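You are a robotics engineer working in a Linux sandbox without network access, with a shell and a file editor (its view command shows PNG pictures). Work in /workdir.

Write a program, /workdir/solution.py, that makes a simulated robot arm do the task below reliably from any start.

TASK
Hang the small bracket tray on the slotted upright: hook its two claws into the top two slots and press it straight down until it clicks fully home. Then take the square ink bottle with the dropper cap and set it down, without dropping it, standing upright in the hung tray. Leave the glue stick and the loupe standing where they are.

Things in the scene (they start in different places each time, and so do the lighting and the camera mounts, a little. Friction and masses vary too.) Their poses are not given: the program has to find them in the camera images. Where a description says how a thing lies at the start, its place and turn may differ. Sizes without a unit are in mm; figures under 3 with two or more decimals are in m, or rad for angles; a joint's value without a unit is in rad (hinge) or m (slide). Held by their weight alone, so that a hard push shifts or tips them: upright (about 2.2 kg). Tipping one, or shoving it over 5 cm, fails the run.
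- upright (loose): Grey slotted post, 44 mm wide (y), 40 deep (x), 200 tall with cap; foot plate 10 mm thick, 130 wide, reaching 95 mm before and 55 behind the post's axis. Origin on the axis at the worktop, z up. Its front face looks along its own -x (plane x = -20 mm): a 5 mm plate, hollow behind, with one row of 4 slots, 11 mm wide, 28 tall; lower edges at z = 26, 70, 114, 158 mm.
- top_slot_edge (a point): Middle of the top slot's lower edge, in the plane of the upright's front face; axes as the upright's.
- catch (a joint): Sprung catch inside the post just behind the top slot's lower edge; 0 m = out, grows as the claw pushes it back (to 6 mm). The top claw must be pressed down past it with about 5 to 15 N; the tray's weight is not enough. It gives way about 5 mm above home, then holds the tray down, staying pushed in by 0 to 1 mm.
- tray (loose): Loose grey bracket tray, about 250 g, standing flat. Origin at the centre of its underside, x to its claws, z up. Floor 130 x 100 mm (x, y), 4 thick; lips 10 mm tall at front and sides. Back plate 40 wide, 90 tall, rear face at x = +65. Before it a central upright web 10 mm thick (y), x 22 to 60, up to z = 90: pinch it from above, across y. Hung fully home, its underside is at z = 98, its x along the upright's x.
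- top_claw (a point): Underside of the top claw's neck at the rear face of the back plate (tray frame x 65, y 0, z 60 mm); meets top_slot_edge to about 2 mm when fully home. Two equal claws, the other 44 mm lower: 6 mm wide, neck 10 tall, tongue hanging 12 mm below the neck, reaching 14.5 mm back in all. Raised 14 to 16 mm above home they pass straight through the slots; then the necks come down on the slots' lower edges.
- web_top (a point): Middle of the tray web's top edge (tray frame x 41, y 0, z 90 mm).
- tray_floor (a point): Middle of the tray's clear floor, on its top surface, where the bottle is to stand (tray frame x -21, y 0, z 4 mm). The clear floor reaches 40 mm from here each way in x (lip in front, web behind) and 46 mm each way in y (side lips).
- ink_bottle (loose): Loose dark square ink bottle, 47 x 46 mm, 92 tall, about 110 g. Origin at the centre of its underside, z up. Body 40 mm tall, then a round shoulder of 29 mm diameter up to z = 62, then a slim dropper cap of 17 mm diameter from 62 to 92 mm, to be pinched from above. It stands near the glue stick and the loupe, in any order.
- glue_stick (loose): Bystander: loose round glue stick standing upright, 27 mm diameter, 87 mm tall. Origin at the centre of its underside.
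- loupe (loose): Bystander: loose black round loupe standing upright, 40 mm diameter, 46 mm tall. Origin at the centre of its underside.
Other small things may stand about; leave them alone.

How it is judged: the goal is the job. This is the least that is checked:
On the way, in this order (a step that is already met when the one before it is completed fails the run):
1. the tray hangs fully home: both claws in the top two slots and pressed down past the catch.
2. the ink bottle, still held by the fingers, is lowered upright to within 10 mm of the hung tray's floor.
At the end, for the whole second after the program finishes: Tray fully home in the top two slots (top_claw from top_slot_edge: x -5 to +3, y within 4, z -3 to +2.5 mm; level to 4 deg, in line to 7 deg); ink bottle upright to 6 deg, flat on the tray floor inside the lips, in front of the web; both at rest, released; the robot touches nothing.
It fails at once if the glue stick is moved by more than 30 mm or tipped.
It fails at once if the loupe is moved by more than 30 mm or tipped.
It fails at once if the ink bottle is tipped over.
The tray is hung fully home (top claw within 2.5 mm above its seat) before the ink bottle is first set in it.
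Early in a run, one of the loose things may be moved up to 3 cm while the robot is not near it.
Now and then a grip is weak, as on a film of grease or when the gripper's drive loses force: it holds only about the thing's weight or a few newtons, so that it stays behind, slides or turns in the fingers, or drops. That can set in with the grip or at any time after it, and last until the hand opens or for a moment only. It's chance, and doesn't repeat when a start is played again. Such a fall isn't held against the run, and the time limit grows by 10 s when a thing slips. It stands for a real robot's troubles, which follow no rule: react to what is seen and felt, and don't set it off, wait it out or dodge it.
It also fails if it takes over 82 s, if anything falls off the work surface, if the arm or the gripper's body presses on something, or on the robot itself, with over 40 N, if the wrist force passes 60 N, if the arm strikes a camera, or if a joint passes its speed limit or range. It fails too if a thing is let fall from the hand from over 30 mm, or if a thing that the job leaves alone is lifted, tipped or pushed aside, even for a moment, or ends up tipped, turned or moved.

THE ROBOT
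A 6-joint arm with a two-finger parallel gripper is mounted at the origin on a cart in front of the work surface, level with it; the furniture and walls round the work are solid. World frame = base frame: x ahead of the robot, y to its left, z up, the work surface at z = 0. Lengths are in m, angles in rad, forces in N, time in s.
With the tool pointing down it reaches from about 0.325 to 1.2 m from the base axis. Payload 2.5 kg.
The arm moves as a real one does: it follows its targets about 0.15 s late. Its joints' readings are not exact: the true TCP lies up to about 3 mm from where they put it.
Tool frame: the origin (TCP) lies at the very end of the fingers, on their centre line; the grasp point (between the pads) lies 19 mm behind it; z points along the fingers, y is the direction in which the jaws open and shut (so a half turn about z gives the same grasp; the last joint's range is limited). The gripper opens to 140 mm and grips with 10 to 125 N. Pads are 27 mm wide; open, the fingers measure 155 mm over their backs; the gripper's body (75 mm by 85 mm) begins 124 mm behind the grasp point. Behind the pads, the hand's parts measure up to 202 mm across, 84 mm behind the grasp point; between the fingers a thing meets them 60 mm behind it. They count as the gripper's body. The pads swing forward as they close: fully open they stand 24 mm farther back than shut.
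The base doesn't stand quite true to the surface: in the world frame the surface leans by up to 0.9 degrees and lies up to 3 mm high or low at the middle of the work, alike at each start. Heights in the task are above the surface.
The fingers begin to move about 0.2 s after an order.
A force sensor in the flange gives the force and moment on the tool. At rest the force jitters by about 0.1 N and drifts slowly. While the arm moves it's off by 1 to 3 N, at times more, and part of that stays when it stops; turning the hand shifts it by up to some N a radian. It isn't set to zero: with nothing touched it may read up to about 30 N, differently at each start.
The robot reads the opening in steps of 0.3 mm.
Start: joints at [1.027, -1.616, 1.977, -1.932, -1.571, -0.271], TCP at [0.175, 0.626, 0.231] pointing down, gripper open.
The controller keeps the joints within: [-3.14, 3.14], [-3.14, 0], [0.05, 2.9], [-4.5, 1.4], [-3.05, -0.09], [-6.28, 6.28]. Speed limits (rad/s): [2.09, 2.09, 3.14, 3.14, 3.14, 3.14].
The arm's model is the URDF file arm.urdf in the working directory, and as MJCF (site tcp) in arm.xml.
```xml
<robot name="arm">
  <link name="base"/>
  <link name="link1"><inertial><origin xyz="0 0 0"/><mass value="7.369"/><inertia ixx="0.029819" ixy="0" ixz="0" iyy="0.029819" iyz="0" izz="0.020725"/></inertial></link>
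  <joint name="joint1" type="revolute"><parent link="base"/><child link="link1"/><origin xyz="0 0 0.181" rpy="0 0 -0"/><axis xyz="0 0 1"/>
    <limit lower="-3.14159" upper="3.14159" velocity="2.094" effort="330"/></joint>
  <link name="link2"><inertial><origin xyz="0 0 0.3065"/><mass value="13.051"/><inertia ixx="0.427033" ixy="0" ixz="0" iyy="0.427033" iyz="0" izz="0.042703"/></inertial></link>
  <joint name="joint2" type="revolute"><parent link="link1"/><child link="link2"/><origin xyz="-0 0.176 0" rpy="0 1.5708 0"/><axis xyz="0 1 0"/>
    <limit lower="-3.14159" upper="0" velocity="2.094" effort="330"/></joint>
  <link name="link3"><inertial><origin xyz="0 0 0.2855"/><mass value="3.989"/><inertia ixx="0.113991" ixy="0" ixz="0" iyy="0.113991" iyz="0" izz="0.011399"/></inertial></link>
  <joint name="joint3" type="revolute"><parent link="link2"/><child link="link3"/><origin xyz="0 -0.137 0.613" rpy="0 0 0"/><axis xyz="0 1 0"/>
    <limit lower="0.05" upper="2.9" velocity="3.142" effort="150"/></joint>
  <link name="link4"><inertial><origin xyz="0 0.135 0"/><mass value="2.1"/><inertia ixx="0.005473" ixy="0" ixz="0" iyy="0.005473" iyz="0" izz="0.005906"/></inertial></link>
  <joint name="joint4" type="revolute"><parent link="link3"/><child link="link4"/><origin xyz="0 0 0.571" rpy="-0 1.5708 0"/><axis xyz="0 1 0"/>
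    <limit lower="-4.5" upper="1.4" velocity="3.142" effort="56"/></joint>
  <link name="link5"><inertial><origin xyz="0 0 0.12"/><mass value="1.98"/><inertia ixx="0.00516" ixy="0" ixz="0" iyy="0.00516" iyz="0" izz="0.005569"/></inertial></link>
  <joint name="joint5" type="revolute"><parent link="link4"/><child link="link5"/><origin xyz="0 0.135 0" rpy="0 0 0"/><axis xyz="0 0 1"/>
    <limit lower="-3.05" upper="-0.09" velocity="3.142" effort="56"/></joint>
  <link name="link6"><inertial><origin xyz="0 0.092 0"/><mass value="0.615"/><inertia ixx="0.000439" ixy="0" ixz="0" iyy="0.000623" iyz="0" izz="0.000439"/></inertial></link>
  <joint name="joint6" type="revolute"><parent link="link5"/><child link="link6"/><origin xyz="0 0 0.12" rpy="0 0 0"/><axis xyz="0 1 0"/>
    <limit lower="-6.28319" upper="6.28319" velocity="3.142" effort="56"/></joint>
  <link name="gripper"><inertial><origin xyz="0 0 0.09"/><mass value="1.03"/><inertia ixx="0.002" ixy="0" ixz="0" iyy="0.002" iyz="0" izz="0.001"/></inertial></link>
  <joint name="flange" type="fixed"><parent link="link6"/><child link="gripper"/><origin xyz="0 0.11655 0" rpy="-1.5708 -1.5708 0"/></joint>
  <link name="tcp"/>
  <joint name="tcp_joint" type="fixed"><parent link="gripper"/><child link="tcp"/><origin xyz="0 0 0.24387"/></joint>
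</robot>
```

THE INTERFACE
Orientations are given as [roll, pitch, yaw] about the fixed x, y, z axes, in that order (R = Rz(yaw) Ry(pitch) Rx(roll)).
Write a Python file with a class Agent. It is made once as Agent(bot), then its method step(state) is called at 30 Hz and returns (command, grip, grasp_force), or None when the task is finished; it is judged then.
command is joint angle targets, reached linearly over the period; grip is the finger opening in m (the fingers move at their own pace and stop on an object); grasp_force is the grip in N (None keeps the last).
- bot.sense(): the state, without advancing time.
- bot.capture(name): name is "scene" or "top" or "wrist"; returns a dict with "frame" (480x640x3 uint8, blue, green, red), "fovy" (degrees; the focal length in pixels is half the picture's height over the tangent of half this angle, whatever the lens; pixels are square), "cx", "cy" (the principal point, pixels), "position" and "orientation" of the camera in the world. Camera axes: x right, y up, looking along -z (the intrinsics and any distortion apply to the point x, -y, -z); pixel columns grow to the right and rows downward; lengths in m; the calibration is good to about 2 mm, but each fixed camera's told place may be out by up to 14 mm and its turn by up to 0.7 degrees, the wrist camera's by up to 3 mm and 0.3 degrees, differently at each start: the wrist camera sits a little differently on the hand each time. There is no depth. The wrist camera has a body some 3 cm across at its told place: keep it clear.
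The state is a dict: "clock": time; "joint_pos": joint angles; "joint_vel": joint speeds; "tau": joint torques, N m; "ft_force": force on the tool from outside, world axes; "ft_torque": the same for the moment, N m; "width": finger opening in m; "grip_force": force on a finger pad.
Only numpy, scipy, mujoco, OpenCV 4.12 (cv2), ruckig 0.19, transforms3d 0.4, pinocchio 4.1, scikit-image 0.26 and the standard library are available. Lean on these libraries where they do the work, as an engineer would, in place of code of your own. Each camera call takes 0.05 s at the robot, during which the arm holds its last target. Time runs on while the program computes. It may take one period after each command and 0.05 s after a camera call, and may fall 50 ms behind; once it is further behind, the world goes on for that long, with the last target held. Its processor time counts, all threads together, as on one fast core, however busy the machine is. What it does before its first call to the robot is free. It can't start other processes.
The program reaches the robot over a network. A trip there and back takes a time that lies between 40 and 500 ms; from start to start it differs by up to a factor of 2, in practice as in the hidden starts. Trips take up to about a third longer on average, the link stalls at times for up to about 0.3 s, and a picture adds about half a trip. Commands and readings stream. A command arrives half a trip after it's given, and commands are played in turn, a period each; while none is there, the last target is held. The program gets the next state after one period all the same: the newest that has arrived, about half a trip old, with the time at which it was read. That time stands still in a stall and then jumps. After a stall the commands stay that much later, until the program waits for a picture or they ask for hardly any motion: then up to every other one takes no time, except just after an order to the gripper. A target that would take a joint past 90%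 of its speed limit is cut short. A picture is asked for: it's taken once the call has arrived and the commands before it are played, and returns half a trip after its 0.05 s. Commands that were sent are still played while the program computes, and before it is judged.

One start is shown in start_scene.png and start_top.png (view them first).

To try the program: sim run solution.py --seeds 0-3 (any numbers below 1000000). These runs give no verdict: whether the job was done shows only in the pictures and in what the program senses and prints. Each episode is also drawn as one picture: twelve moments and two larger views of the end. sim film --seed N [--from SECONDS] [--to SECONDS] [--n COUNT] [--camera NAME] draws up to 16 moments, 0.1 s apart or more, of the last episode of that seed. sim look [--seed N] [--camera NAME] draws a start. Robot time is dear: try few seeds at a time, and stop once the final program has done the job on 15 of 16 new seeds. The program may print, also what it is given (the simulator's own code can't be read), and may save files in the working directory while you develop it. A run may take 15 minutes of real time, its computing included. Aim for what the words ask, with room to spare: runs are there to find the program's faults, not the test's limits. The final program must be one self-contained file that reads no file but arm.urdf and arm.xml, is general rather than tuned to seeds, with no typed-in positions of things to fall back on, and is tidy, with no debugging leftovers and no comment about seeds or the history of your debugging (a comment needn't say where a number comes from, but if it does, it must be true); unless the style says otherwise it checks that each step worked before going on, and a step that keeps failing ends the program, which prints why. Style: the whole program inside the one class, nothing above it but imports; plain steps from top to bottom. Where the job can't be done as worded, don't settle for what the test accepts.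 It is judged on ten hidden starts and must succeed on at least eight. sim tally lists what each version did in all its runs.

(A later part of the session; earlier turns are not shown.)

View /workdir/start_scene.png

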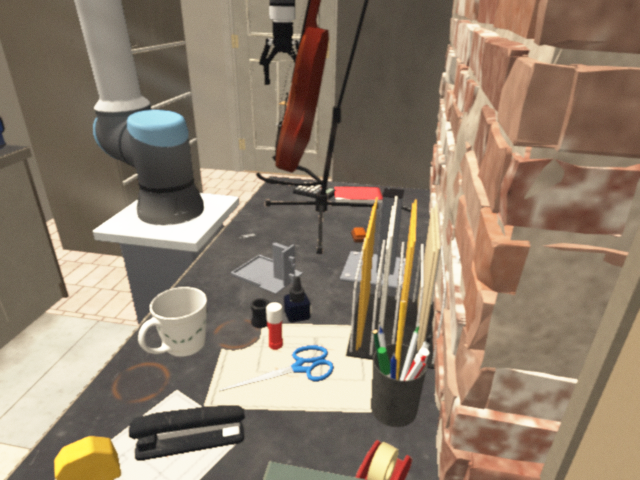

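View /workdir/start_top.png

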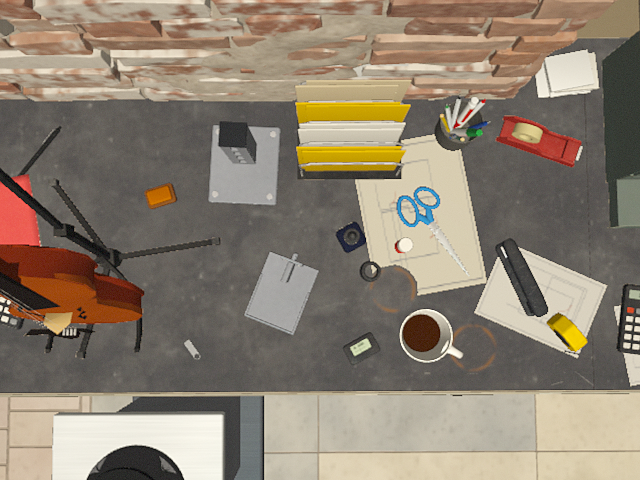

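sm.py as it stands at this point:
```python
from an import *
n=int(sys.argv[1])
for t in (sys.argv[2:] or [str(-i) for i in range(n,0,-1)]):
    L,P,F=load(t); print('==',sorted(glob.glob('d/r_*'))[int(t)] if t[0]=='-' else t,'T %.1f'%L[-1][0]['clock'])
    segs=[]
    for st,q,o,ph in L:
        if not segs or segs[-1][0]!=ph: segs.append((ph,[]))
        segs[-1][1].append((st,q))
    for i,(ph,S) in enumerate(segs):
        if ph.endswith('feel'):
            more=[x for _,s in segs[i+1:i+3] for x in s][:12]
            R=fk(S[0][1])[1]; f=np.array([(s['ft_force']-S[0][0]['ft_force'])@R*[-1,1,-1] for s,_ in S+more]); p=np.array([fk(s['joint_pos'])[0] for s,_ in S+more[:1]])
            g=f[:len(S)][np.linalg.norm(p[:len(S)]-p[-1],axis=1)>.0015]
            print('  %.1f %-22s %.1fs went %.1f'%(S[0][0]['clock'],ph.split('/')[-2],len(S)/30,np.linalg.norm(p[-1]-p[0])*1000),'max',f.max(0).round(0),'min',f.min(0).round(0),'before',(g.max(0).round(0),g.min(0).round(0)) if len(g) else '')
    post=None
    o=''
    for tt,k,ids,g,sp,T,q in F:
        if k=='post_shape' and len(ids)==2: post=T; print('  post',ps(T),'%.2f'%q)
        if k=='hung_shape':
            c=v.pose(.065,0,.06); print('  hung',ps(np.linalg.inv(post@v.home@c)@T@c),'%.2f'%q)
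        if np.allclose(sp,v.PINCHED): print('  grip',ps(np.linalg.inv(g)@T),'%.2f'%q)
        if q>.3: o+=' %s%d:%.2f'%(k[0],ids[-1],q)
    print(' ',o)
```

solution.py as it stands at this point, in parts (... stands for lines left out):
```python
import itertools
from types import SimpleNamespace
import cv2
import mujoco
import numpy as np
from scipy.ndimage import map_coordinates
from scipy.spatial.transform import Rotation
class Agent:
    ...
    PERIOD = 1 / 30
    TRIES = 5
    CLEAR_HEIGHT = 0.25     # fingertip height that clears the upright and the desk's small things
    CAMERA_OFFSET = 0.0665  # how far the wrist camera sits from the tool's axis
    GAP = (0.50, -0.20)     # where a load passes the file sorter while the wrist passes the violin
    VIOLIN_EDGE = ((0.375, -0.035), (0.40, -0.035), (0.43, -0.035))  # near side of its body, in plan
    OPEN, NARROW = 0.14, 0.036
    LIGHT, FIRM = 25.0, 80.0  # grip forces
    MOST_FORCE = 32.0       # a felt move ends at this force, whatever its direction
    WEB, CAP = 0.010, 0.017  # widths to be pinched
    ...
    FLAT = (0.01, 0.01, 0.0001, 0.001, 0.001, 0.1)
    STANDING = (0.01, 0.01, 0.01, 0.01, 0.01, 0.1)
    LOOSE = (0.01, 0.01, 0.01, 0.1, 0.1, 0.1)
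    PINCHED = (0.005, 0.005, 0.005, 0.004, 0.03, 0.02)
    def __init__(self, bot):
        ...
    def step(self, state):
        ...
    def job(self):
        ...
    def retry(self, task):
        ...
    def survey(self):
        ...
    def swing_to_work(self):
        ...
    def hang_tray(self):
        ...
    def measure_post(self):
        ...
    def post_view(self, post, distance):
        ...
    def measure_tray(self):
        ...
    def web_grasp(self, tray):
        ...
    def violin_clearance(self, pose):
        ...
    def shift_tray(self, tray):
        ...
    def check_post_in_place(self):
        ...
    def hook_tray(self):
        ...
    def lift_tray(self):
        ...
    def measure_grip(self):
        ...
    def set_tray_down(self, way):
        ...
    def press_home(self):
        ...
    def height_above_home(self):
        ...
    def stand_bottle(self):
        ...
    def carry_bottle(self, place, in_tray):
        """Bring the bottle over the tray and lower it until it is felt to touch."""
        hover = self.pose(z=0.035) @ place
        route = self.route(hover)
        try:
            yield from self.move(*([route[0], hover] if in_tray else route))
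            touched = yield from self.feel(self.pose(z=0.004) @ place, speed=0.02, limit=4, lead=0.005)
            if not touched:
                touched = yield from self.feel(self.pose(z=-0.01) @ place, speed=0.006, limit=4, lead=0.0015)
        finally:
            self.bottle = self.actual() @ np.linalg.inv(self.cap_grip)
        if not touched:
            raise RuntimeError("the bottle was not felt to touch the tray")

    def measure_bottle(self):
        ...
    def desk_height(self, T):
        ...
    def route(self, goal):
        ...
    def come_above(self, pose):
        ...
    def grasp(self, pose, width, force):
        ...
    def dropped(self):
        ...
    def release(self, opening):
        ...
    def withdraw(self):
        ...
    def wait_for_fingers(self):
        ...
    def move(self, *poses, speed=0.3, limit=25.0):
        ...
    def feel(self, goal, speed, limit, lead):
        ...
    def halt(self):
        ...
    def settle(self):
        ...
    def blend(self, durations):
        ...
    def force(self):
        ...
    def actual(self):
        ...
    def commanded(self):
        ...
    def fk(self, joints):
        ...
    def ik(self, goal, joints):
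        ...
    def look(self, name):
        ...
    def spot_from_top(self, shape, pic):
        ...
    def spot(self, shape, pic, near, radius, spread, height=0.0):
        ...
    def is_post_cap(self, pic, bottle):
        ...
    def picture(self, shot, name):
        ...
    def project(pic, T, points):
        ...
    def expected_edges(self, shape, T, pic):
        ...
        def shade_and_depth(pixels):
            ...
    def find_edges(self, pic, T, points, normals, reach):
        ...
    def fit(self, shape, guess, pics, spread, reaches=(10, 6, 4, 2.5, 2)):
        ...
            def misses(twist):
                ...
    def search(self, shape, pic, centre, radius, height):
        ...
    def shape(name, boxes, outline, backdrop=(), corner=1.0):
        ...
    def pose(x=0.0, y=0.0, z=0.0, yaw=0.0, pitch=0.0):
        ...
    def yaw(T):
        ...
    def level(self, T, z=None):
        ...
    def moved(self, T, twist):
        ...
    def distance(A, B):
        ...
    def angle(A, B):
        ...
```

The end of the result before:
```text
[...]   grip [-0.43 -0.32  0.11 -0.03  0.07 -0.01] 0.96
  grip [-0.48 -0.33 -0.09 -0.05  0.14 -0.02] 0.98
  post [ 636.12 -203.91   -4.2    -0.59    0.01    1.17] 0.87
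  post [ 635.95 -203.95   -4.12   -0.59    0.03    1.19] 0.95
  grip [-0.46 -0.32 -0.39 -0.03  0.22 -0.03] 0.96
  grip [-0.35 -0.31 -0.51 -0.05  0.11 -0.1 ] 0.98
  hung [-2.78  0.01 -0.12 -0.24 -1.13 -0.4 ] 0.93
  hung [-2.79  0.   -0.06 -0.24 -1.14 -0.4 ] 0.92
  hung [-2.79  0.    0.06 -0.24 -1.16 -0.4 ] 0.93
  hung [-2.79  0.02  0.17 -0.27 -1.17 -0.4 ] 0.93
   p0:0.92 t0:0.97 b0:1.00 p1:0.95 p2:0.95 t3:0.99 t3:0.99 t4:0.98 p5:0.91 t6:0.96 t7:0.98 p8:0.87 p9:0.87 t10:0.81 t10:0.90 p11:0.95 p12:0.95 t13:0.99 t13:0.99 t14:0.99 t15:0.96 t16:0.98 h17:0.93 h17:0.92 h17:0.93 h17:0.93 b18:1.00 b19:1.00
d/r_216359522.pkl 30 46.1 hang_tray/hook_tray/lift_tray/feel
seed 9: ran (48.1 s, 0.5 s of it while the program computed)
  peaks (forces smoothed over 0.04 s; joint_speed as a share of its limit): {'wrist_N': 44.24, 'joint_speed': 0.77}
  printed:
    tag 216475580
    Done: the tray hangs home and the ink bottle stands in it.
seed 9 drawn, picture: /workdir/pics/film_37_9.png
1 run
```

```bash
cd /workdir; cat solution.py; awk 'length>118' solution.py
```

```text
import itertools
from types import SimpleNamespace

import cv2
import mujoco
import numpy as np
from scipy.ndimage import map_coordinates
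from scipy.spatial.transform import Rotation


class Agent:
    """Hangs the bracket tray on the slotted upright, then stands the ink bottle in it.

    The steps are generators that yield once per control period. Poses are 4 x 4 matrices. A step
    that does not work raises RuntimeError and is tried again from a fresh look.
    """

    PERIOD = 1 / 30
    TRIES = 5
    CLEAR_HEIGHT = 0.25     # fingertip height that clears the upright and the desk's small things
    CAMERA_OFFSET = 0.0665  # how far the wrist camera sits from the tool's axis
    GAP = (0.50, -0.20)     # where a load passes the file sorter while the wrist passes the violin
    VIOLIN_EDGE = ((0.375, -0.035), (0.40, -0.035), (0.43, -0.035))  # near side of its body, in plan
    OPEN, NARROW = 0.14, 0.036
    LIGHT, FIRM = 25.0, 80.0  # grip forces
    MOST_FORCE = 32.0       # a felt move ends at this force, whatever its direction
    WEB, CAP = 0.010, 0.017  # widths to be pinched

    # How far a guessed pose may be out: x, y, z in m, then roll, pitch, yaw in rad.
    FLAT = (0.01, 0.01, 0.0001, 0.001, 0.001, 0.1)
    STANDING = (0.01, 0.01, 0.01, 0.01, 0.01, 0.1)
    LOOSE = (0.01, 0.01, 0.01, 0.1, 0.1, 0.1)
    PINCHED = (0.005, 0.005, 0.005, 0.004, 0.03, 0.02)

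    def __init__(self, bot):
        self.bot = bot
        self.model = mujoco.MjModel.from_xml_path("arm.xml")
        self.data = mujoco.MjData(self.model)
        self.state = self.target = None
        self.opening, self.grip_force, self.holding = self.NARROW, self.LIGHT, None
        self.post = self.tray = self.bottle = None
        self.post_from_top = None  # the upright as the top camera last saw it
        self.tray_rest = None      # the tool's pose with the held tray standing on the desk
        self.camera_skew = 0.0
        self.steps = self.job()

        # The tool points down with its camera on the near side, facing the upright's slots.
        self.down = np.diag([-1.0, 1.0, -1.0, 1.0])
        self.home = self.pose(-0.085, 0, 0.098)                  # hung tray in the upright's frame
        self.web_grip = self.pose(0.039, 0, 0.06) @ self.down    # tool in the tray's frame
        self.cap_grip = self.pose(z=0.072, pitch=-0.2) @ self.down  # tool in the bottle's frame, leaning back
        self.tray_floor = self.pose(-0.021, 0, 0.004)

        # A box is x0, x1, y0, y1, z0, z1 in mm, then the shade of its top and of its sides: 1 lighter
        # than the desk, 0 much like it, -1 darker. Sizes are as seen, so without the bevels.
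        tray = [(-65, 65, -50, 50, 0, 4, 1, 0),
                (-64.8, -61.5, -49.8, 49.8, 4, 10, 1, 0),
                (-61.5, 19, -49.8, -46.5, 4, 10, 1, 0),
                (-61.5, 19, 46.5, 49.8, 4, 10, 1, 0),
                (22, 60, -4.8, 4.8, 4, 90, 1, 0),
                (60, 65, -20, 20, 4, 90, 1, 0)]
        post = [(-95, 54.3, -64.3, 64.3, 0, 10, 1, 0),
                (-20, 20, -22, -5.5, 10, 196, 0, 0),
                (-20, 20, 5.5, 22, 10, 196, 0, 0),
                (-15, 20, -5.5, 5.5, 10, 196, 0, 0),
                (-20.5, 20.5, -22.5, 22.5, 196, 200, -1, -1)]
        post += [(-20, -15, -5.5, 5.5, z - 16, z, 1, 0) for z in (26, 70, 114, 158)]
        foot_under_tray = (-13, 143, -68, 68, -98, -88, 1, 0)
        self.tray_shape = self.shape("tray", tray, outline=(-65, 65, 50, 7))
        self.hung_shape = self.shape("tray", tray, outline=(-65, 65, 50, 7), backdrop=[foot_under_tray])
        self.post_shape = self.shape("upright", post, outline=(-95, 55, 65, 10))
        self.bottle_shape = self.shape("ink bottle", [(-23, 23, -23, 23, 35, 36, -1, -1)],
                                       outline=(-23, 23, 23, 36), corner=8)

    def step(self, state):
        self.state = state
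        if self.target is None:
            self.target = np.array(state["joint_pos"])
        try:
            next(self.steps)
        except StopIteration:
            return None
        except RuntimeError as trouble:
            print(f"Stopped: {trouble}.")
            return None
        return self.target, self.opening, self.grip_force

    # ---- The job ----

    def job(self):
        yield from self.retry(self.survey)
        yield from self.swing_to_work()
        yield from self.retry(self.hang_tray)
        yield from self.retry(self.stand_bottle)
        print("Done: the tray hangs home and the ink bottle stands in it.")

    def retry(self, task):
        for _ in range(self.TRIES):
            try:
                return (yield from task())
            except RuntimeError as trouble:
                print(f"{self.state['clock']:.1f} s, {task.__name__}: {trouble}.")
                reason = trouble
            if self.bottle is not None:
                yield from self.withdraw()
        raise RuntimeError(f"{task.__name__} failed {self.TRIES} times, last because {reason}")

    def survey(self):
        """Find the three things roughly, with the top camera."""
        pic = yield from self.look("top")
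        self.post = self.post_from_top = self.spot_from_top(self.post_shape, pic)
        self.tray = self.spot_from_top(self.tray_shape, pic)
        self.bottle = self.spot_from_top(self.bottle_shape, pic)

    def swing_to_work(self):
        """Fold the arm in, so that it passes inside the violin, and unfold it before the upright."""
        folded = np.array([0.64, -2.21, 1.58, -0.94, -np.pi / 2, -0.27])
        swung = np.array([-1.35, -2.21, 1.58, -0.94, -np.pi / 2, 1.6])
        arrived = self.ik(self.post_view(self.post, 0.13), swung)
        legs = np.diff([self.target, folded, swung, arrived], axis=0)
        start = self.target
        for progress in self.blend([1.6, 2.3, 1.9]):
            self.target = start + progress @ legs
            yield

    def hang_tray(self):
        if self.height_above_home() is None:
            yield from self.measure_post()
            yield from self.measure_tray()
            if self.tray_rest is None:
                yield from self.check_post_in_place()
            yield from self.grasp(self.web_grasp(self.tray), self.WEB, self.LIGHT)
            yield from self.hook_tray()
        else:
            yield from self.grasp(self.web_grasp(self.tray), self.WEB, self.FIRM)
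        yield from self.press_home()
        yield from self.withdraw()

    def measure_post(self):
        """Fit the upright to two wrist views, taken with the hand turned as it will be for hooking."""
        self.opening = self.OPEN
        yield from self.move(self.post_view(self.post, 0.13))
        yield from self.wait_for_fingers()
        first = yield from self.look("wrist")
        rough = self.spot(self.post_shape, first, self.post, 0.08, self.STANDING)
        if rough is None:
            raise RuntimeError("the wrist camera does not see the upright")
        yield from self.move(self.post_view(rough, 0.06))
        second = yield from self.look("wrist")
        self.post, support = self.fit(self.post_shape, rough, [first, second], self.STANDING)
        if support < 0.6:
            raise RuntimeError("the two views of the upright disagree")

    def post_view(self, post, distance):
        """A tool pose above and before the upright, not so far left that the wrist nears the violin."""
        view = self.level(post, self.CLEAR_HEIGHT - 0.005) @ self.pose(-distance) @ self.down
        view[1, 3] = min(view[1, 3], self.GAP[1] + 0.04)
        return view

    def measure_tray(self):
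        """Fit the tray to two wrist views, the second from just above its web."""
        yield from self.move(self.level(self.tray, self.CLEAR_HEIGHT) @ self.pose(0.02) @ self.down)
        first = yield from self.look("wrist")
        rough = self.spot(self.tray_shape, first, self.tray, 0.15, self.LOOSE)
        if rough is None:
            raise RuntimeError("the tray is not seen standing on the desk")
        rough, _ = self.fit(self.tray_shape, rough, [first], self.LOOSE)
        if self.violin_clearance(self.web_grasp(rough)) < 0.004:
            yield from self.shift_tray(rough)
            raise RuntimeError("the tray lay too near the violin and had to be shifted")
        yield from self.come_above(self.pose(z=0.058) @ self.web_grasp(rough))
        second = yield from self.look("wrist")
        self.tray, support = self.fit(self.tray_shape, rough, [first, second], self.LOOSE)
        if support < 0.6:
            raise RuntimeError("the two views of the tray disagree")

    def web_grasp(self, tray):
        """The tool pose for pinching the web. Sideways tilt is left out: the pads will right the tray."""
        yaw, pitch, _ = Rotation.from_matrix(tray[:3, :3]).as_euler("ZYX")
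        return self.pose(*(tray @ self.web_grip)[:3, 3], yaw, pitch) @ self.down

    def violin_clearance(self, pose):
        """The room between the wrist housing and the violin's body, in plan, with the tool low at pose."""
        self.ik(pose, self.target)
        back, front = (self.data.body(link).xpos[:2] for link in ("link5", "link6"))
        axis = back + np.linspace(-0.2, 1, 25)[:, None] * (front - back)
        return np.linalg.norm(axis[:, None] - self.VIOLIN_EDGE, axis=2).min() - 0.047

    def shift_tray(self, tray):
        """Move the tray to the open desk before the gap, with the hand leaning so as to miss the violin."""
        place = self.pose(self.GAP[0] - 0.065, self.GAP[1] - 0.01)
        place[2, 3] = self.desk_height(place)
        for lean in (0.1, -0.3, -0.55):
            pinch, rest = (self.web_grasp(T) @ self.pose(pitch=lean) for T in (tray, place))
            on_the_way = [self.pose(*share * (rest - pinch)[:3, 3]) @ pinch for share in (0, 0.25, 0.5, 0.75)]
            if min(map(self.violin_clearance, [pinch @ self.pose(z=-0.045), *on_the_way, rest])) > 0.008:
                break
        else:
            raise RuntimeError("the tray cannot be reached without striking the violin")
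        yield from self.grasp(pinch, self.WEB, self.FIRM)
        self.tray_rest = rest
        yield from self.set_tray_down([self.pose(z=0.04) @ pinch])
        self.tray = place

    def check_post_in_place(self):
        """The held tray will hide the upright, so make sure now that it has not been moved."""
        pic = yield from self.look("top")
        before, now = self.post_from_top, self.spot(self.post_shape, pic, self.post_from_top, 0.05, self.FLAT)
        if now is not None and self.distance(before, now) > 0.002:
            self.post_from_top = now
            raise RuntimeError("the upright has been moved")

    def hook_tray(self):
        """Carry the tray to the upright and pass its claws through the top two slots."""
        raised = self.post @ self.pose(z=0.015) @ self.home
        way_back = []
        try:
            yield from self.lift_tray()
            grip = yield from self.measure_grip()
            self.grip_force = self.FIRM
            route = self.route(raised @ self.pose(-0.033) @ grip)
            way_back = route[::-1]
            yield from self.move(*route)
            grip = yield from self.measure_grip()
            yield from self.move(raised @ self.pose(-0.028) @ grip, speed=0.05, limit=6)
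            yield from self.feel(raised @ grip, speed=0.014, limit=5, lead=0.004)
            if self.distance(self.actual(), raised @ grip) > 0.005:
                raise RuntimeError("the claws did not enter the slots")
        except RuntimeError:
            yield from self.set_tray_down(way_back)
            raise
        self.tray = self.commanded() @ np.linalg.inv(grip)
        self.camera_skew = (np.linalg.inv(self.web_grip) @ grip)[1, 3]

    def lift_tray(self):
        """Lift the tray gently. If it resists, as when caught under the violin stand's foot, draw it aside."""
        self.tray_rest = self.commanded()
        for _ in range(3):
            if not (yield from self.feel(self.pose(z=0.015) @ self.tray_rest, speed=0.025, limit=12, lead=0.0035)):
                return
            self.tray_rest = self.pose(y=-0.012, z=-0.002) @ self.tray_rest
            yield from self.feel(self.tray_rest, speed=0.01, limit=30, lead=0.004)
        raise RuntimeError("the tray is stuck")

    def measure_grip(self):
        """The tool's pose in the frame of the held tray, as the wrist camera sees it."""
        pic = yield from self.look("wrist")
        tool = self.actual()
        tray, support = self.fit(self.tray_shape, tool @ np.linalg.inv(self.web_grip), [pic], self.PINCHED)
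        grip = np.linalg.inv(tray) @ tool
        if support < 0.6 or self.distance(grip, self.web_grip) > 0.008 or self.angle(grip, self.web_grip) > 0.05:
            raise RuntimeError("the tray has slipped in the fingers")
        return grip

    def set_tray_down(self, way):
        """Carry the tray along the way to its rest on the desk and lower it until it is felt to touch."""
        try:
            if way and not self.dropped():
                yield from self.move(*way, self.pose(z=0.045) @ self.tray_rest, limit=np.inf)
            if not self.dropped():
                yield from self.feel(self.pose(z=-0.002) @ self.tray_rest, speed=0.025, limit=5, lead=0.003)
        finally:
            self.tray = self.level(self.actual() @ np.linalg.inv(self.web_grip), self.post[2, 3])

    def press_home(self):
        """Press the tray down past the catch onto the slots' lower edges, let go and check by sight."""
        beyond_home = self.pose(z=-self.height_above_home() - 0.005) @ self.commanded()
        stopped = yield from self.feel(beyond_home, speed=0.008, limit=24, lead=0.002)
        seated = stopped and self.distance(self.actual(), beyond_home) < 0.01
        yield from self.release(0.09)
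        pic = yield from self.look("wrist")
        fits = [self.fit(self.hung_shape, self.post @ self.pose(z=z) @ self.home, [pic], self.STANDING)
                for z in (0, 0.004, 0.008, 0.012)]
        self.tray, support = max(fits, key=lambda fit: fit[1])
        if support < 0.6:
            self.tray = self.level(self.tray, self.post[2, 3])
        height = self.height_above_home()
        if height is None or height > 0.0025 or not seated:
            raise RuntimeError("the tray was not both felt and seen to go home")

    def height_above_home(self):
        """How far the top claw is above its seat, or None if the tray is not in the top two slots."""
        claw = self.pose(0.065, 0, 0.06)
        x, y, z = (np.linalg.inv(self.post @ self.home @ claw) @ self.tray @ claw)[:3, 3]
        return z if abs(x) < 0.01 and abs(y) < 0.008 and -0.008 < z < 0.02 else None

    def stand_bottle(self):
        floor = self.tray @ self.tray_floor
        aside = 0.6  # with the hand turned so far, its lean takes the wrist away from the violin
        yield from self.measure_bottle()
        x, y, z = self.bottle[:3, 3]
        in_tray = z > floor[2, 3] / 2
        yield from self.grasp(self.pose(x, y + self.camera_skew, z, aside if in_tray else 0) @ self.cap_grip,
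< truncated lines 294-402 >
...ogress @ turns).as_matrix() @ path[0][:3, :3]
            self.target = self.ik(T, self.target)
            yield
            if self.dropped():
                yield from self.halt()
                raise RuntimeError("it slipped out of the fingers")
            if np.linalg.norm(self.force() - unloaded) > limit:
                yield from self.halt()
                raise RuntimeError("the hand met something on its way")

    def feel(self, goal, speed, limit, lead):
        """Creep towards goal until the force against the motion passes limit; returns whether it did.

        The command is never more than lead ahead of the last reading, which bounds the overshoot
        however late the readings come. Gives up if the arm stops advancing.
        """
        yield from self.settle()
        start, unloaded = self.commanded(), self.force()
        length = self.distance(start, goal)
        direction = (goal[:3, 3] - start[:3, 3]) / length
        sent, furthest, advanced_at = 0.0, 0.0, self.state["clock"]
        while self.state["clock"] < advanced_at + 1.5:
            reached = (self.actual()[:3, 3] - start[:3, 3]) @ direction
            if reached > furthest + 0.0003:
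                furthest, advanced_at = reached, self.state["clock"]
            if self.dropped():
                raise RuntimeError("it slipped out of the fingers")
            push = start[:3, :3] @ (unloaded - self.force())
            if push @ direction > limit or np.linalg.norm(push) > self.MOST_FORCE:
                self.target = self.ik(self.pose(*max(reached, 0) * direction) @ start, self.target)
                return True
            if reached > length - 0.0003:
                break
            sent = max(sent, min(sent + speed * self.PERIOD, reached + lead, length))
            self.target = self.ik(self.pose(*sent * direction) @ start, self.target)
            yield
        return False

    def halt(self):
        """Ease back to where the arm was last read."""
        start, back = self.target, self.state["joint_pos"] - self.target
        for progress in self.blend([0.1 + 2 * np.abs(back).max()]):
            self.target = start + progress * back
            yield

    def settle(self):
        deadline = self.state["clock"] + 1.5
        while self.state["clock"] < deadline and (self.distance(self.actual(), self.commanded()) > 0.0004
                                                  or np.abs(self.state["joint_vel"]).max() > 0.01):
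            yield

    def blend(self, durations):
        """Per period, the progress along each of several minimum-jerk legs that overlap a little."""
        durations = np.maximum(durations, self.PERIOD)
        starts = np.r_[0, np.cumsum(durations[:-1] - 0.35 * np.minimum(durations[:-1], durations[1:]))]
        for tick in range(1, int((starts[-1] + durations[-1]) / self.PERIOD) + 2):
            u = np.clip((tick * self.PERIOD - starts) / durations, 0, 1)
            yield u ** 3 * (10 - 15 * u + 6 * u ** 2)

    def force(self):
        """The wrist force in the tool's axes, in which the sensor's offset stays nearly fixed."""
        return self.actual()[:3, :3].T @ self.state["ft_force"]

    def actual(self):
        return self.fk(self.state["joint_pos"])

    def commanded(self):
        return self.fk(self.target)

    def fk(self, joints):
        self.data.qpos[:] = joints
        mujoco.mj_kinematics(self.model, self.data)
        T = np.eye(4)
        T[:3, :3], T[:3, 3] = self.data.site("tcp").xmat.reshape(3, 3), self.data.site("tcp").xpos
        return T

    def ik(self, goal, joints):
        J = np.zeros((6, 6))
        for _ in range(50):
            T = self.fk(joints)
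            error = np.r_[goal[:3, 3] - T[:3, 3], Rotation.from_matrix(goal[:3, :3] @ T[:3, :3].T).as_rotvec()]
            if np.abs(error).max() < 1e-6:
                return joints
            mujoco.mj_comPos(self.model, self.data)
            mujoco.mj_jacSite(self.model, self.data, J[:3], J[3:], self.data.site("tcp").id)
            change = np.linalg.solve(J, error)
            joints = joints + change * min(1, 0.3 / np.abs(change).max())
        raise RuntimeError("a pose is out of the arm's reach")

    # ---- The cameras ----

    def look(self, name):
        yield from self.settle()
        pic = self.picture(self.bot.capture(name), name)
        yield
        return pic

    def spot_from_top(self, shape, pic):
        found = self.spot(shape, pic, pic.T, 0.4, self.FLAT)
        if found is None:
            raise RuntimeError(f"the top camera does not see the {shape.name}")
        return found

    def spot(self, shape, pic, near, radius, spread, height=0.0):
        """The pose of the shape within radius of near, or None if it does not show there."""
        for strength, guess in self.search(shape, pic, near[:2, 3], radius, height):
            if shape is self.bottle_shape and (strength < 3.3 or self.is_post_cap(pic, guess)):
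                continue
            T, support = self.fit(shape, guess, [pic], spread, (6, 4, 2.5, 2))
            if strength > 2.3 and support > 0.55:
                return T
        return None

    def is_post_cap(self, pic, bottle):
        """From above, the upright's dark square cap looks much like the bottle."""
        cap = self.project(pic, self.post, np.array([[0, 0, 0.2]]))
        return np.linalg.norm(cap - self.project(pic, bottle, np.array([[0, 0, 0.036]]))) < 20

    def picture(self, shot, name):
        frame = shot["frame"]
        focal = frame.shape[0] / 2 / np.tan(np.radians(shot["fovy"]) / 2)
        T = self.pose(*shot["position"])
        T[:3, :3] = Rotation.from_euler("xyz", shot["orientation"]).as_matrix() * (1, -1, -1)
        grey = cv2.GaussianBlur(frame.astype(np.float32).mean(axis=2), (0, 0), 0.7)
        clear = np.ones(grey.shape, np.uint8)
        if name == "wrist":
            # Mask the hand, which fills the bottom of the picture; the fingers part by about a pixel per mm.
            inner = max(self.state["width"] * 1000 - 10, 7)
            finger = np.array([(inner, 244), (inner + 32, 244), (inner + 400, 470), (400, 480),
                               (0, 480), (0, 402), (min(inner, 65), 402), (inner, 360)])
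            for side in (-1, 1):
                cv2.fillPoly(clear, [(finger * (side, 1) + (shot["cx"] + 5, 0)).astype(np.int32)], 0)
        K = np.array([[focal, 0, shot["cx"]], [0, focal, shot["cy"]], [0, 0, 1]])
        return SimpleNamespace(grey=grey, clear=clear, K=K, T=T)

    @staticmethod
    def project(pic, T, points):
        M = pic.K @ (np.linalg.inv(pic.T) @ T)[:3]
        uvw = points @ M[:, :3].T + M[:, 3]
        return uvw[:, :2] / uvw[:, 2:]

    def expected_edges(self, shape, T, pic):
        """The shape's edge points that should show in the picture, and their dark-to-light normals."""
        uv = self.project(pic, T, shape.points)
        along = self.project(pic, T, shape.points + 1e-3 * shape.tangents) - uv
        normal = along[:, ::-1] * (1, -1) / (np.linalg.norm(along, axis=1, keepdims=True) + 1e-9)
        eye = np.linalg.inv(T) @ pic.T

        def shade_and_depth(pixels):
            rays = np.c_[pixels, np.ones(len(pixels))] @ (eye[:3, :3] @ np.linalg.inv(pic.K)).T
            a, b = ((corner - eye[:3, 3]) / (rays[:, None] + 1e-12) for corner in (shape.low, shape.high))
            near = np.minimum(a, b)
            enter = near.max(axis=2)
            enter[enter > np.maximum(a, b).min(axis=2)] = np.inf
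            row, box = np.arange(len(rays)), enter.argmin(axis=1)
            side = (near[row, box].argmax(axis=1) != 2).astype(int)
            return np.where(np.isfinite(enter[row, box]), shape.shades[box, side], 0), enter[row, box]

        (plus, plus_depth), (minus, minus_depth) = (shade_and_depth(uv + s * normal) for s in (0.05, -0.05))
        depth = (shape.points - eye[:3, 3]) @ eye[:3, 2]
        keep = (plus != minus) & (np.abs(np.minimum(plus_depth, minus_depth) - depth) < 0.002)
        keep &= map_coordinates(pic.clear, uv.T[::-1], order=0) > 0
        points, uv, normal, plus, minus = (v[keep] for v in (shape.points, uv, normal, plus, minus))
        wide = (shade_and_depth(uv + 2 * normal)[0] == plus) & (shade_and_depth(uv - 2 * normal)[0] == minus)
        return points[wide], (normal * np.sign(plus - minus)[:, None])[wide]

    def find_edges(self, pic, T, points, normals, reach):
        """Look for each edge along its normal; returns where it is and whether it was found."""
        uv = self.project(pic, T, points)
        steps = np.arange(-reach - 1, reach + 1.01, 0.5)
        line = uv[:, None] + steps[:, None] * normals[:, None]
        profile = map_coordinates(pic.grey, line.T[::-1], order=1, mode="nearest").T
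        rise, steps = profile[:, 2:] - profile[:, :-2], steps[1:-1]
        peak = (rise[:, 1:-1] >= rise[:, :-2]) & (rise[:, 1:-1] > rise[:, 2:]) & (rise[:, 1:-1] > 3)
        merit = peak * np.sqrt(np.abs(rise[:, 1:-1])) * np.exp(-0.5 * (steps[1:-1] / reach) ** 2)
        row, best = np.arange(len(uv)), merit.argmax(axis=1) + 1
        a, b, c = (rise[row, best + i] for i in (-1, 0, 1))
        found = peak.any(axis=1)
        offset = found * (steps[best] + 0.25 * (a - c) / np.minimum(a - 2 * b + c, -1e-6))
        return uv + offset[:, None] * normals, found

    def fit(self, shape, guess, pics, spread, reaches=(10, 6, 4, 2.5, 2)):
        """Fit a shape's pose to the edges in some pictures.

        spread is how far the guess may be out, in its own axes (3 x m, 3 x rad). Returns the pose and
        the share of the expected edges that were found in place.
        """
        twist, spread = np.zeros(6), np.array(spread)
        for stage, reach in enumerate(reaches):
            T = self.moved(guess, twist)
            if stage % 2 == 0:
                edges = [self.expected_edges(shape, T, pic) for pic in pics]
            if sum(len(points) for points, _ in edges) < 20:
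                return T, 0.0
            seen = [self.find_edges(pic, T, *edge, reach) for pic, edge in zip(pics, edges)]
            found = np.concatenate([ok for _, ok in seen])

            def misses(twist):
                T = self.moved(guess, twist)
                return np.concatenate([((self.project(pic, T, points) - uv) * normals).sum(axis=1)
                                       for pic, (points, normals), (uv, _) in zip(pics, edges, seen)])

            miss = misses(twist)
            J = np.column_stack([(misses(twist + 1e-5 * e) - miss) / 1e-5 for e in np.eye(6)])
            step = np.zeros(6)
            for _ in range(6):
                weight = 0.25 * found / (1 + ((miss + J @ step) / (0.35 * reach)) ** 2)
                step = -np.linalg.solve(J.T * weight @ J + np.diag(spread ** -2.0),
                                        J.T @ (weight * miss) + twist / spread ** 2)
            twist = twist + step
        return self.moved(guess, twist), np.mean(found & (np.abs(miss + J @ step) < 1.2))

    def search(self, shape, pic, centre, radius, height):
        """Places around centre where the shape's outline shows, seen from above, best first."""
        x0, x1, half, level = shape.outline
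        cell = 0.002
        size = 2 * int((radius + x1 - x0) / cell)
        back, front, side = (int(round(v / cell)) for v in (x0, x1, half))
        grid = np.array([[cell, 0, -size / 2 * cell], [0, cell, -size / 2 * cell], [0, 0, 0], [0, 0, 1]])
        offsets = (np.arange(size) - size / 2) * cell
        outside = np.hypot(*np.meshgrid(offsets, offsets)) > radius
        light = shape.shade * np.log(cv2.GaussianBlur(pic.grey, (0, 0), 0.7) + 10)
        hits = []
        for yaw in np.radians(np.arange(-48, 49, 6)):
            plane = self.pose(centre[0], centre[1], height + level, yaw)
            H = pic.K @ (np.linalg.inv(pic.T) @ plane @ grid)[:3]
            plan = cv2.warpPerspective(light, H, (size, size), flags=cv2.INTER_LINEAR | cv2.WARP_INVERSE_MAP,
                                       borderMode=cv2.BORDER_REPLICATE)
            gx, gy = (np.clip(cv2.Sobel(plan, -1, *d, ksize=5, scale=0.1), -1, 1) for d in ((1, 0), (0, 1)))
            gx, gy = cv2.blur(gx, (1, 2 * side - 5)), np.roll(cv2.blur(gy, (front - back - 5, 1)), -(front + back) // 2, 1)
            score = np.roll(gx, -back, 1) - np.roll(gx, -front, 1) + np.roll(gy, side, 0) - np.roll(gy, -side, 0)
            score[outside] = -4
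            for _ in range(3):
                _, best, _, at = cv2.minMaxLoc(score)
                hits.append((best, plane @ self.pose(offsets[at[0]], offsets[at[1]], -level)))
                cv2.circle(score, at, 12, -4, -1)
        places = []
        for strength, T in sorted(hits, key=lambda hit: -hit[0]):
            if all(np.linalg.norm(T[:3, 3] - other[:3, 3]) > 0.02 for _, other in places):
                places.append((strength, T))
        return places[:4]

    # ---- Geometry ----

    @staticmethod
    def shape(name, boxes, outline, backdrop=(), corner=1.0):
        """A thing made of boxes, with points spread along the boxes' edges."""
        points, tangents = [], []
        for box in np.array(boxes, float)[:, :6].reshape(-1, 3, 2):
            for axis in range(3):
                low, high = box[axis] + (corner, -corner)
                count = int(np.ceil((high - low) / (1 if high - low < 10 else 3)))
                spans = [np.linspace(low, high, max(count, 0)) if i == axis else box[i] for i in range(3)]
                along = list(itertools.product(*spans))
                points += along
                tangents += [np.eye(3)[axis]] * len(along)
        boxes = np.array([*boxes, *backdrop], float)
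        return SimpleNamespace(name=name, outline=np.array(outline) / 1000, shade=boxes[0, 6],
                               low=boxes[:, 0:6:2] / 1000, high=boxes[:, 1:6:2] / 1000, shades=boxes[:, 6:],
                               points=np.array(points) / 1000, tangents=np.array(tangents))

    @staticmethod
    def pose(x=0.0, y=0.0, z=0.0, yaw=0.0, pitch=0.0):
        T = np.eye(4)
        T[:3, :3] = Rotation.from_euler("ZY", (yaw, pitch)).as_matrix()
        T[:3, 3] = x, y, z
        return T

    @staticmethod
    def yaw(T):
        return np.arctan2(T[1, 0], T[0, 0])

    def level(self, T, z=None):
        """T without its tilt, at height z if that is given."""
        return self.pose(T[0, 3], T[1, 3], T[2, 3] if z is None else z, self.yaw(T))

    def moved(self, T, twist):
        step = self.pose(*twist[:3])
        step[:3, :3] = Rotation.from_rotvec(twist[3:]).as_matrix()
        return T @ step

    @staticmethod
    def distance(A, B):
        return np.linalg.norm(A[:3, 3] - B[:3, 3])

    @staticmethod
    def angle(A, B):
        return Rotation.from_matrix(A[:3, :3].T @ B[:3, :3]).magnitude()
            gx, gy = cv2.blur(gx, (1, 2 * side - 5)), np.roll(cv2.blur(gy, (front - back - 5, 1)), -(front + back) // 2, 1)
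```

```bash
cd /workdir; python3 - <<'E'
s=open('solution.py').read()
def R(a,b,n=1):
    global s
    assert s.count(a)==1,(a,s.count(a))
    s=s.replace(a,b)
def between(a,b,new):
    global s
    i=s.index(a); j=s.index(b); s=s[:i]+new+s[j:]
between("    PERIOD = 1 / 30","    # How far a guessed",'''    PERIOD = 1 / 30
    TRIES = 5
    OPEN, NARROW = 0.14, 0.036  # finger openings, for looking and for grasping
    WEB, CAP = 0.010, 0.017     # widths to be pinched
    LIGHT, FIRM = 25.0, 80.0    # grip forces
    MOST_FORCE = 32.0           # a felt move ends at this force, whatever its direction
    CAMERA_OFFSET = 0.0665      # how far the wrist camera sits from the tool's axis
    CLEAR_HEIGHT = 0.25         # fingertip height that clears the upright and the desk's small things

    # Fixed obstacles in plan: the near side of the violin's body, and the gap at which a load
    # passes the file sorter while the wrist passes the violin.
    VIOLIN_EDGE = ((0.375, -0.035), (0.40, -0.035), (0.43, -0.035))
    GAP = (0.50, -0.20)

''')
R("        self.camera_skew = 0.0\n","        self.camera_skew = 0.0     # how far the jaws' centre lies to the side of where the camera puts it\n")
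between("        self.home = self.pose","        # A box is",'''        self.home = self.pose(-0.085, 0, 0.098)                     # hung tray in the upright's frame
        self.tray_floor = self.pose(-0.021, 0, 0.004)               # bottle's place in the tray's frame
        self.web_grip = self.pose(0.039, 0, 0.06) @ self.down       # tool in the tray's frame
        self.cap_grip = self.pose(z=0.072, pitch=-0.2) @ self.down  # tool in the bottle's frame, leaning back

''')
R('''            yield from self.hook_tray()
        else:
            yield from self.grasp(self.web_grasp(self.tray), self.WEB, self.FIRM)
        yield from self.press_home()
''','''            seated = yield from self.hook_tray()
        else:
            yield from self.grasp(self.web_grasp(self.tray), self.WEB, self.FIRM)
            seated = yield from self.press_home()
        yield from self.release(0.09)
        yield from self.measure_hung_tray()
        height = self.height_above_home()
        if not seated or height is None or height > 0.0025:
            raise RuntimeError("the tray was not both felt and seen to go home")
''')
between("    def hook_tray","    def lift_tray",'''    def hook_tray(self):
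        """Carry the tray to the upright, hook it in and press it down; returns whether it was felt to seat."""
        raised = self.post @ self.pose(z=0.015) @ self.home
        way_back = []
        try:
            yield from self.lift_tray()
            grip = yield from self.check_grip()
            self.grip_force = self.FIRM
            route = self.route(raised @ self.pose(-0.033) @ grip)
            way_back = route[::-1]
            yield from self.move(*route)
            grip = yield from self.check_grip()
            self.camera_skew = (np.linalg.inv(self.web_grip) @ grip)[1, 3]
            yield from self.move(raised @ self.pose(-0.028) @ grip, speed=0.05, limit=6)
            yield from self.feel(raised @ grip, speed=0.014, limit=4, lead=0.004)
            if self.distance(self.actual(), raised @ grip) > 0.005:
                raise RuntimeError("the claws did not enter the slots")
            way_back.insert(0, self.commanded())
            self.tray = self.commanded() @ np.linalg.inv(grip)
            seated = yield from self.press_home()
            if not seated:
                # Fingers that slid along the web show that the tray is borne by the upright.
                now, support = yield from self.measure_grip()
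                if support > 0.6 and self.distance(now, grip) < 0.002:
                    raise RuntimeError("the claws found no seat")
            return seated
        except RuntimeError:
            yield from self.set_tray_down(way_back)
            raise

''')
between("    def measure_grip","    def set_tray_down",'''    def measure_grip(self):
        """The tool's pose in the frame of the held tray as the wrist camera sees it, and the fit's support."""
        pic = yield from self.look("wrist")
        tool = self.actual()
        tray, support = self.fit(self.tray_shape, tool @ np.linalg.inv(self.web_grip), [pic], self.PINCHED)
        return np.linalg.inv(tray) @ tool, support

    def check_grip(self):
        grip, support = yield from self.measure_grip()
        if support < 0.6 or self.distance(grip, self.web_grip) > 0.008 or self.angle(grip, self.web_grip) > 0.05:
            raise RuntimeError("the tray has slipped in the fingers")
        return grip

''')
between("    def press_home","    def height_above_home",'''    def press_home(self):
        """Press the tray down past the catch; returns whether it came to a hard stop at about its seat."""
        beyond_home = self.pose(z=-self.height_above_home() - 0.005) @ self.commanded()
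        stopped = yield from self.feel(beyond_home, speed=0.008, limit=24, lead=0.002)
        return stopped and self.distance(self.actual(), beyond_home) < 0.01

    def measure_hung_tray(self):
        """Fit the tray on the upright. If it does not show there, take it to have fallen to the desk."""
        pic = yield from self.look("wrist")
        fits = [self.fit(self.hung_shape, self.post @ self.pose(z=z) @ self.home, [pic], self.STANDING)
                for z in (0, 0.004, 0.008, 0.012)]
        self.tray, support = max(fits, key=lambda fit: fit[1])
        if support < 0.6:
            self.tray = self.level(self.tray, self.post[2, 3])

''')
R('''            touched = yield from self.feel(self.pose(z=0.004) @ place, speed=0.02, limit=4, lead=0.005)
            if not touched:
                touched = yield''','''            yield from self.feel(self.pose(z=0.004) @ place, speed=0.02, limit=4, lead=0.004)
            touched = yield''')
R('''                yield from self.halt()
                raise RuntimeError("it slipped''','''                raise RuntimeError("it slipped''')
R('''            gx, gy = cv2.blur(gx, (1, 2 * side - 5)), np.roll(cv2.blur(gy, (front - back - 5, 1)), -(front + back) // 2, 1)
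''','''            gx = cv2.blur(gx, (1, 2 * side - 5))
            gy = np.roll(cv2.blur(gy, (front - back - 5, 1)), -(front + back) // 2, 1)
''')
R('''        """A thing made of boxes, with points spread along the boxes' edges."""''','''        """A thing made of boxes, with points spread along their edges, stopping short of the corners.

        outline is x0, x1, half width and height of the rectangle it shows from above, in mm. backdrop
        boxes only shade what lies behind it.
        """''')
R("if self.bottle is not None:","if task != self.survey:")
open('solution.py','w').write(s)
E
cat > injA.txt <<'E'

Logged = Agent
class Agent(Logged):
    "post believed 17 mm nearer on the first try, so the claws never reach it"
    k=0
    def hook_tray(s):
        s.k+=1
        if s.k==1: s.post=s.post@s.pose(-.017)
        return (yield from super().hook_tray())
E
cat solution.py wrap.txt injA.txt > devA.py; sim run devA.py --seeds 6; python3 sm.py 1; sed -n '/def stand_bottle/,/def move(self/p' solution.py
```

```text
seed 6: ran (67.04 s, 0.46 s of it while the program computed)
  peaks (forces smoothed over 0.04 s; joint_speed as a share of its limit): {'wrist_N': 29.37, 'joint_speed': 0.77}
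  printed:
    tag 216602364
    30.4 s, hang_tray: the claws found no seat.
    Done: the tray hangs home and the ink bottle stands in it.
seed 6 drawn, picture: /workdir/pics/film_38_6.png
1 run
== d/r_216602364.pkl T 65.6
  13.6 lift_tray              1.5s went 14.5 max [1. 1. 0.] min [-1. -1. -6.] before (array([1., 1., 0.]), array([-1., -1., -5.]))
  18.1 hook_tray              2.7s went 28.0 max [1. 1. 1.] min [-1. -1. -0.] before (array([1., 1., 1.]), array([-1., -0., -0.]))
  20.8 press_home             2.8s went 19.5 max [1. 1. 1.] min [-1. -1. -1.] before (array([1., 1., 1.]), array([-1., -1., -1.]))
  26.1 set_tray_down          4.2s went 44.6 max [ 1.  4. 35.] min [-7. -1. -1.] before (array([1., 1., 1.]), array([-1., -1., -1.]))
  40.5 lift_tray              1.6s went 14.6 max [0. 0. 0.] min [-1. -1. -7.] before (array([0., 0., 0.]), array([-1., -1., -6.]))
  45.3 hook_tray              2.3s went 26.5 max [-0.  1.  2.] min [-7. -1. -1.] before (array([-0.,  1.,  1.]), array([-1., -1., -1.]))
  47.9 press_home             2.7s went 14.4 max [ 5.  4. 28.] min [-11.  -0.  -1.] before (array([4., 1., 5.]), array([-1., -0., -1.]))
  59.6 carry_bottle           2.4s went 30.6 max [1. 0. 1.] min [-0. -1. -0.] before (array([1., 0., 1.]), array([-0., -1., -0.]))
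  62.1 carry_bottle           0.9s went 3.5 max [ 1.  2. 10.] min [-0. -1. -0.] before (array([1., 0., 1.]), array([-0., -0., -0.]))
  post [ 644.31 -193.65   -2.09   -0.52   -0.2    -4.1 ] 0.94
  grip [-0.49  0.53 -0.23 -0.03  0.16  0.05] 0.98
  grip [-0.49  0.49 -0.04 -0.04  0.04  0.07] 0.97
  grip [-0.44  0.47  0.26 -0.06 -0.03  0.04] 0.97
  post [ 644.28 -193.66   -2.04   -0.51   -0.19   -4.1 ] 0.94
  grip [-0.03  0.56 -0.6  -0.03 -0.02  0.05] 0.98
  grip [ 0.01  0.49 -0.53 -0.04 -0.09  0.06] 0.98
  hung [-1.2  -0.15 -0.66 -0.23 -1.28 -0.11] 0.96
  hung [-1.21 -0.15 -0.61 -0.22 -1.3  -0.11] 0.96
  hung [-1.23 -0.15 -0.55 -0.22 -1.31 -0.11] 0.96
  hung [-0.14  0.05  0.2  -0.34 -0.56 -0.02] 0.83
   p0:0.92 t0:0.99 b0:0.93 p1:0.95 p2:0.94 t3:1.00 t3:0.99 t4:0.99 p5:0.82 t6:0.98 t7:0.97 t8:0.97 p9:0.95 p10:0.94 t11:1.00 t11:1.00 t12:0.99 t13:0.98 t14:0.98 h15:0.96 h15:0.96 h15:0.96 h15:0.83 b16:1.00 b17:1.00
    def stand_bottle(self):
        floor = self.tray @ self.tray_floor
        aside = 0.6  # with the hand turned so far, its lean takes the wrist away from the violin
        yield from self.measure_bottle()
        x, y, z = self.bottle[:3, 3]
        in_tray = z > floor[2, 3] / 2
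        yield from self.grasp(self.pose(x, y + self.camera_skew, z, aside if in_tray else 0) @ self.cap_grip,
                              self.CAP, self.LIGHT)
        yield from self.carry_bottle(self.pose(*floor[:3, 3], aside) @ self.cap_grip, in_tray)
        yield from self.withdraw()
        yield from self.measure_bottle()
        if self.distance(floor, self.bottle) > 0.011:
            raise RuntimeError("the bottle does not stand in the middle of the tray")

    def carry_bottle(self, place, in_tray):
        """Bring the bottle over the tray and lower it until it is felt to touch."""
        hover = self.pose(z=0.035) @ place
        route = self.route(hover)
        try:
            yield from self.move(*([route[0], hover] if in_tray else route))
            yield from self.feel(self.pose(z=0.004) @ place, speed=0.02, limit=4, lead=0.004)
            touched = yield from self.feel(self.pose(z=-0.01) @ place, speed=0.006, limit=4, lead=0.0015)
        finally:
            self.bottle = self.actual() @ np.linalg.inv(self.cap_grip)
        if not touched:
            raise RuntimeError("the bottle was not felt to touch the tray")

    def measure_bottle(self):
        """Find the bottle, in the tray or on the desk, and fit it from straight above."""
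        floor = self.tray @ self.tray_floor
        for _ in range(3):
            view = self.pose(*self.bottle[:2, 3], self.CLEAR_HEIGHT + 0.02)
            yield from self.move(view @ self.pose(self.CAMERA_OFFSET) @ self.down)
            pic = yield from self.look("wrist")
            found = self.spot(self.bottle_shape, pic, floor, 0.035, self.FLAT, floor[2, 3])
            if found is None:
                found = self.spot(self.bottle_shape, pic, view, 0.2, self.FLAT, self.desk_height(view))
            if found is None:
                raise RuntimeError("the ink bottle is not seen standing")
            self.bottle = found
            if np.linalg.norm(found[:2, 3] - view[:2, 3]) < 0.025:
                return
        raise RuntimeError("the ink bottle does not stay put under the camera")

    def desk_height(self, T):
        """The desk's height below T, from the plane that the upright stands on."""
        normal = self.post[:3, 2]
        return self.post[2, 3] - normal[:2] @ (T[:2, 3] - self.post[:2, 3]) / normal[2]

    def route(self, goal):
        """The way for a load: straight up to the goal's height, through the gap, then to the goal."""
        aloft, gap = self.commanded(), goal.copy()
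        aloft[2, 3] = goal[2, 3]
        gap[:2, 3] = min(self.GAP[0], goal[0, 3] - 0.01), self.GAP[1]
        return [aloft, gap, goal]

    # ---- The hand ----

    def come_above(self, pose):
        """Narrow the fingers, cross at the present height, then come straight down to the pose."""
        self.opening = self.NARROW
        yield from self.move(self.pose(z=self.commanded()[2, 3] - pose[2, 3]) @ pose)
        yield from self.wait_for_fingers()
        yield from self.move(pose, limit=15)

    def grasp(self, pose, width, force):
        above = pose @ self.pose(z=-0.045)
        if self.distance(self.commanded(), above) > 0.03:
            yield from self.come_above(above)
        yield from self.move(above, pose, speed=0.1, limit=12)
        yield from self.settle()
        self.opening, self.grip_force = 0.0, force
        yield from self.wait_for_fingers()
        if abs(self.state["width"] - width) > 0.005:
            raise RuntimeError(f"the fingers closed to {self.state['width'] * 1000:.0f} mm, not {width * 1000:.0f}")
        self.holding = width

    def dropped(self):
        return self.holding is not None and self.state["width"] < self.holding / 2

    def release(self, opening):
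        self.holding, self.opening = None, opening
        yield from self.wait_for_fingers()

    def withdraw(self):
        """Let go and rise straight up, clear of everything."""
        yield from self.release(max(self.opening, self.NARROW))
        here = self.commanded()
        yield from self.move(self.pose(z=max(self.CLEAR_HEIGHT - here[2, 3], 0)) @ here, limit=np.inf)

    def wait_for_fingers(self):
        """Wait until the fingers reach their opening, or have come to rest on something."""
        start = since = self.state["clock"]
        width = self.state["width"]
        while abs(self.state["width"] - self.opening) > 0.002:
            now = self.state["clock"]
            if abs(self.state["width"] - width) > 0.0005:
                since, width = now, self.state["width"]
            if now - since > (0.25 if since > start else 1.5):
                return
            yield

    # ---- The arm ----

    def move(self, *poses, speed=0.3, limit=25.0):
```

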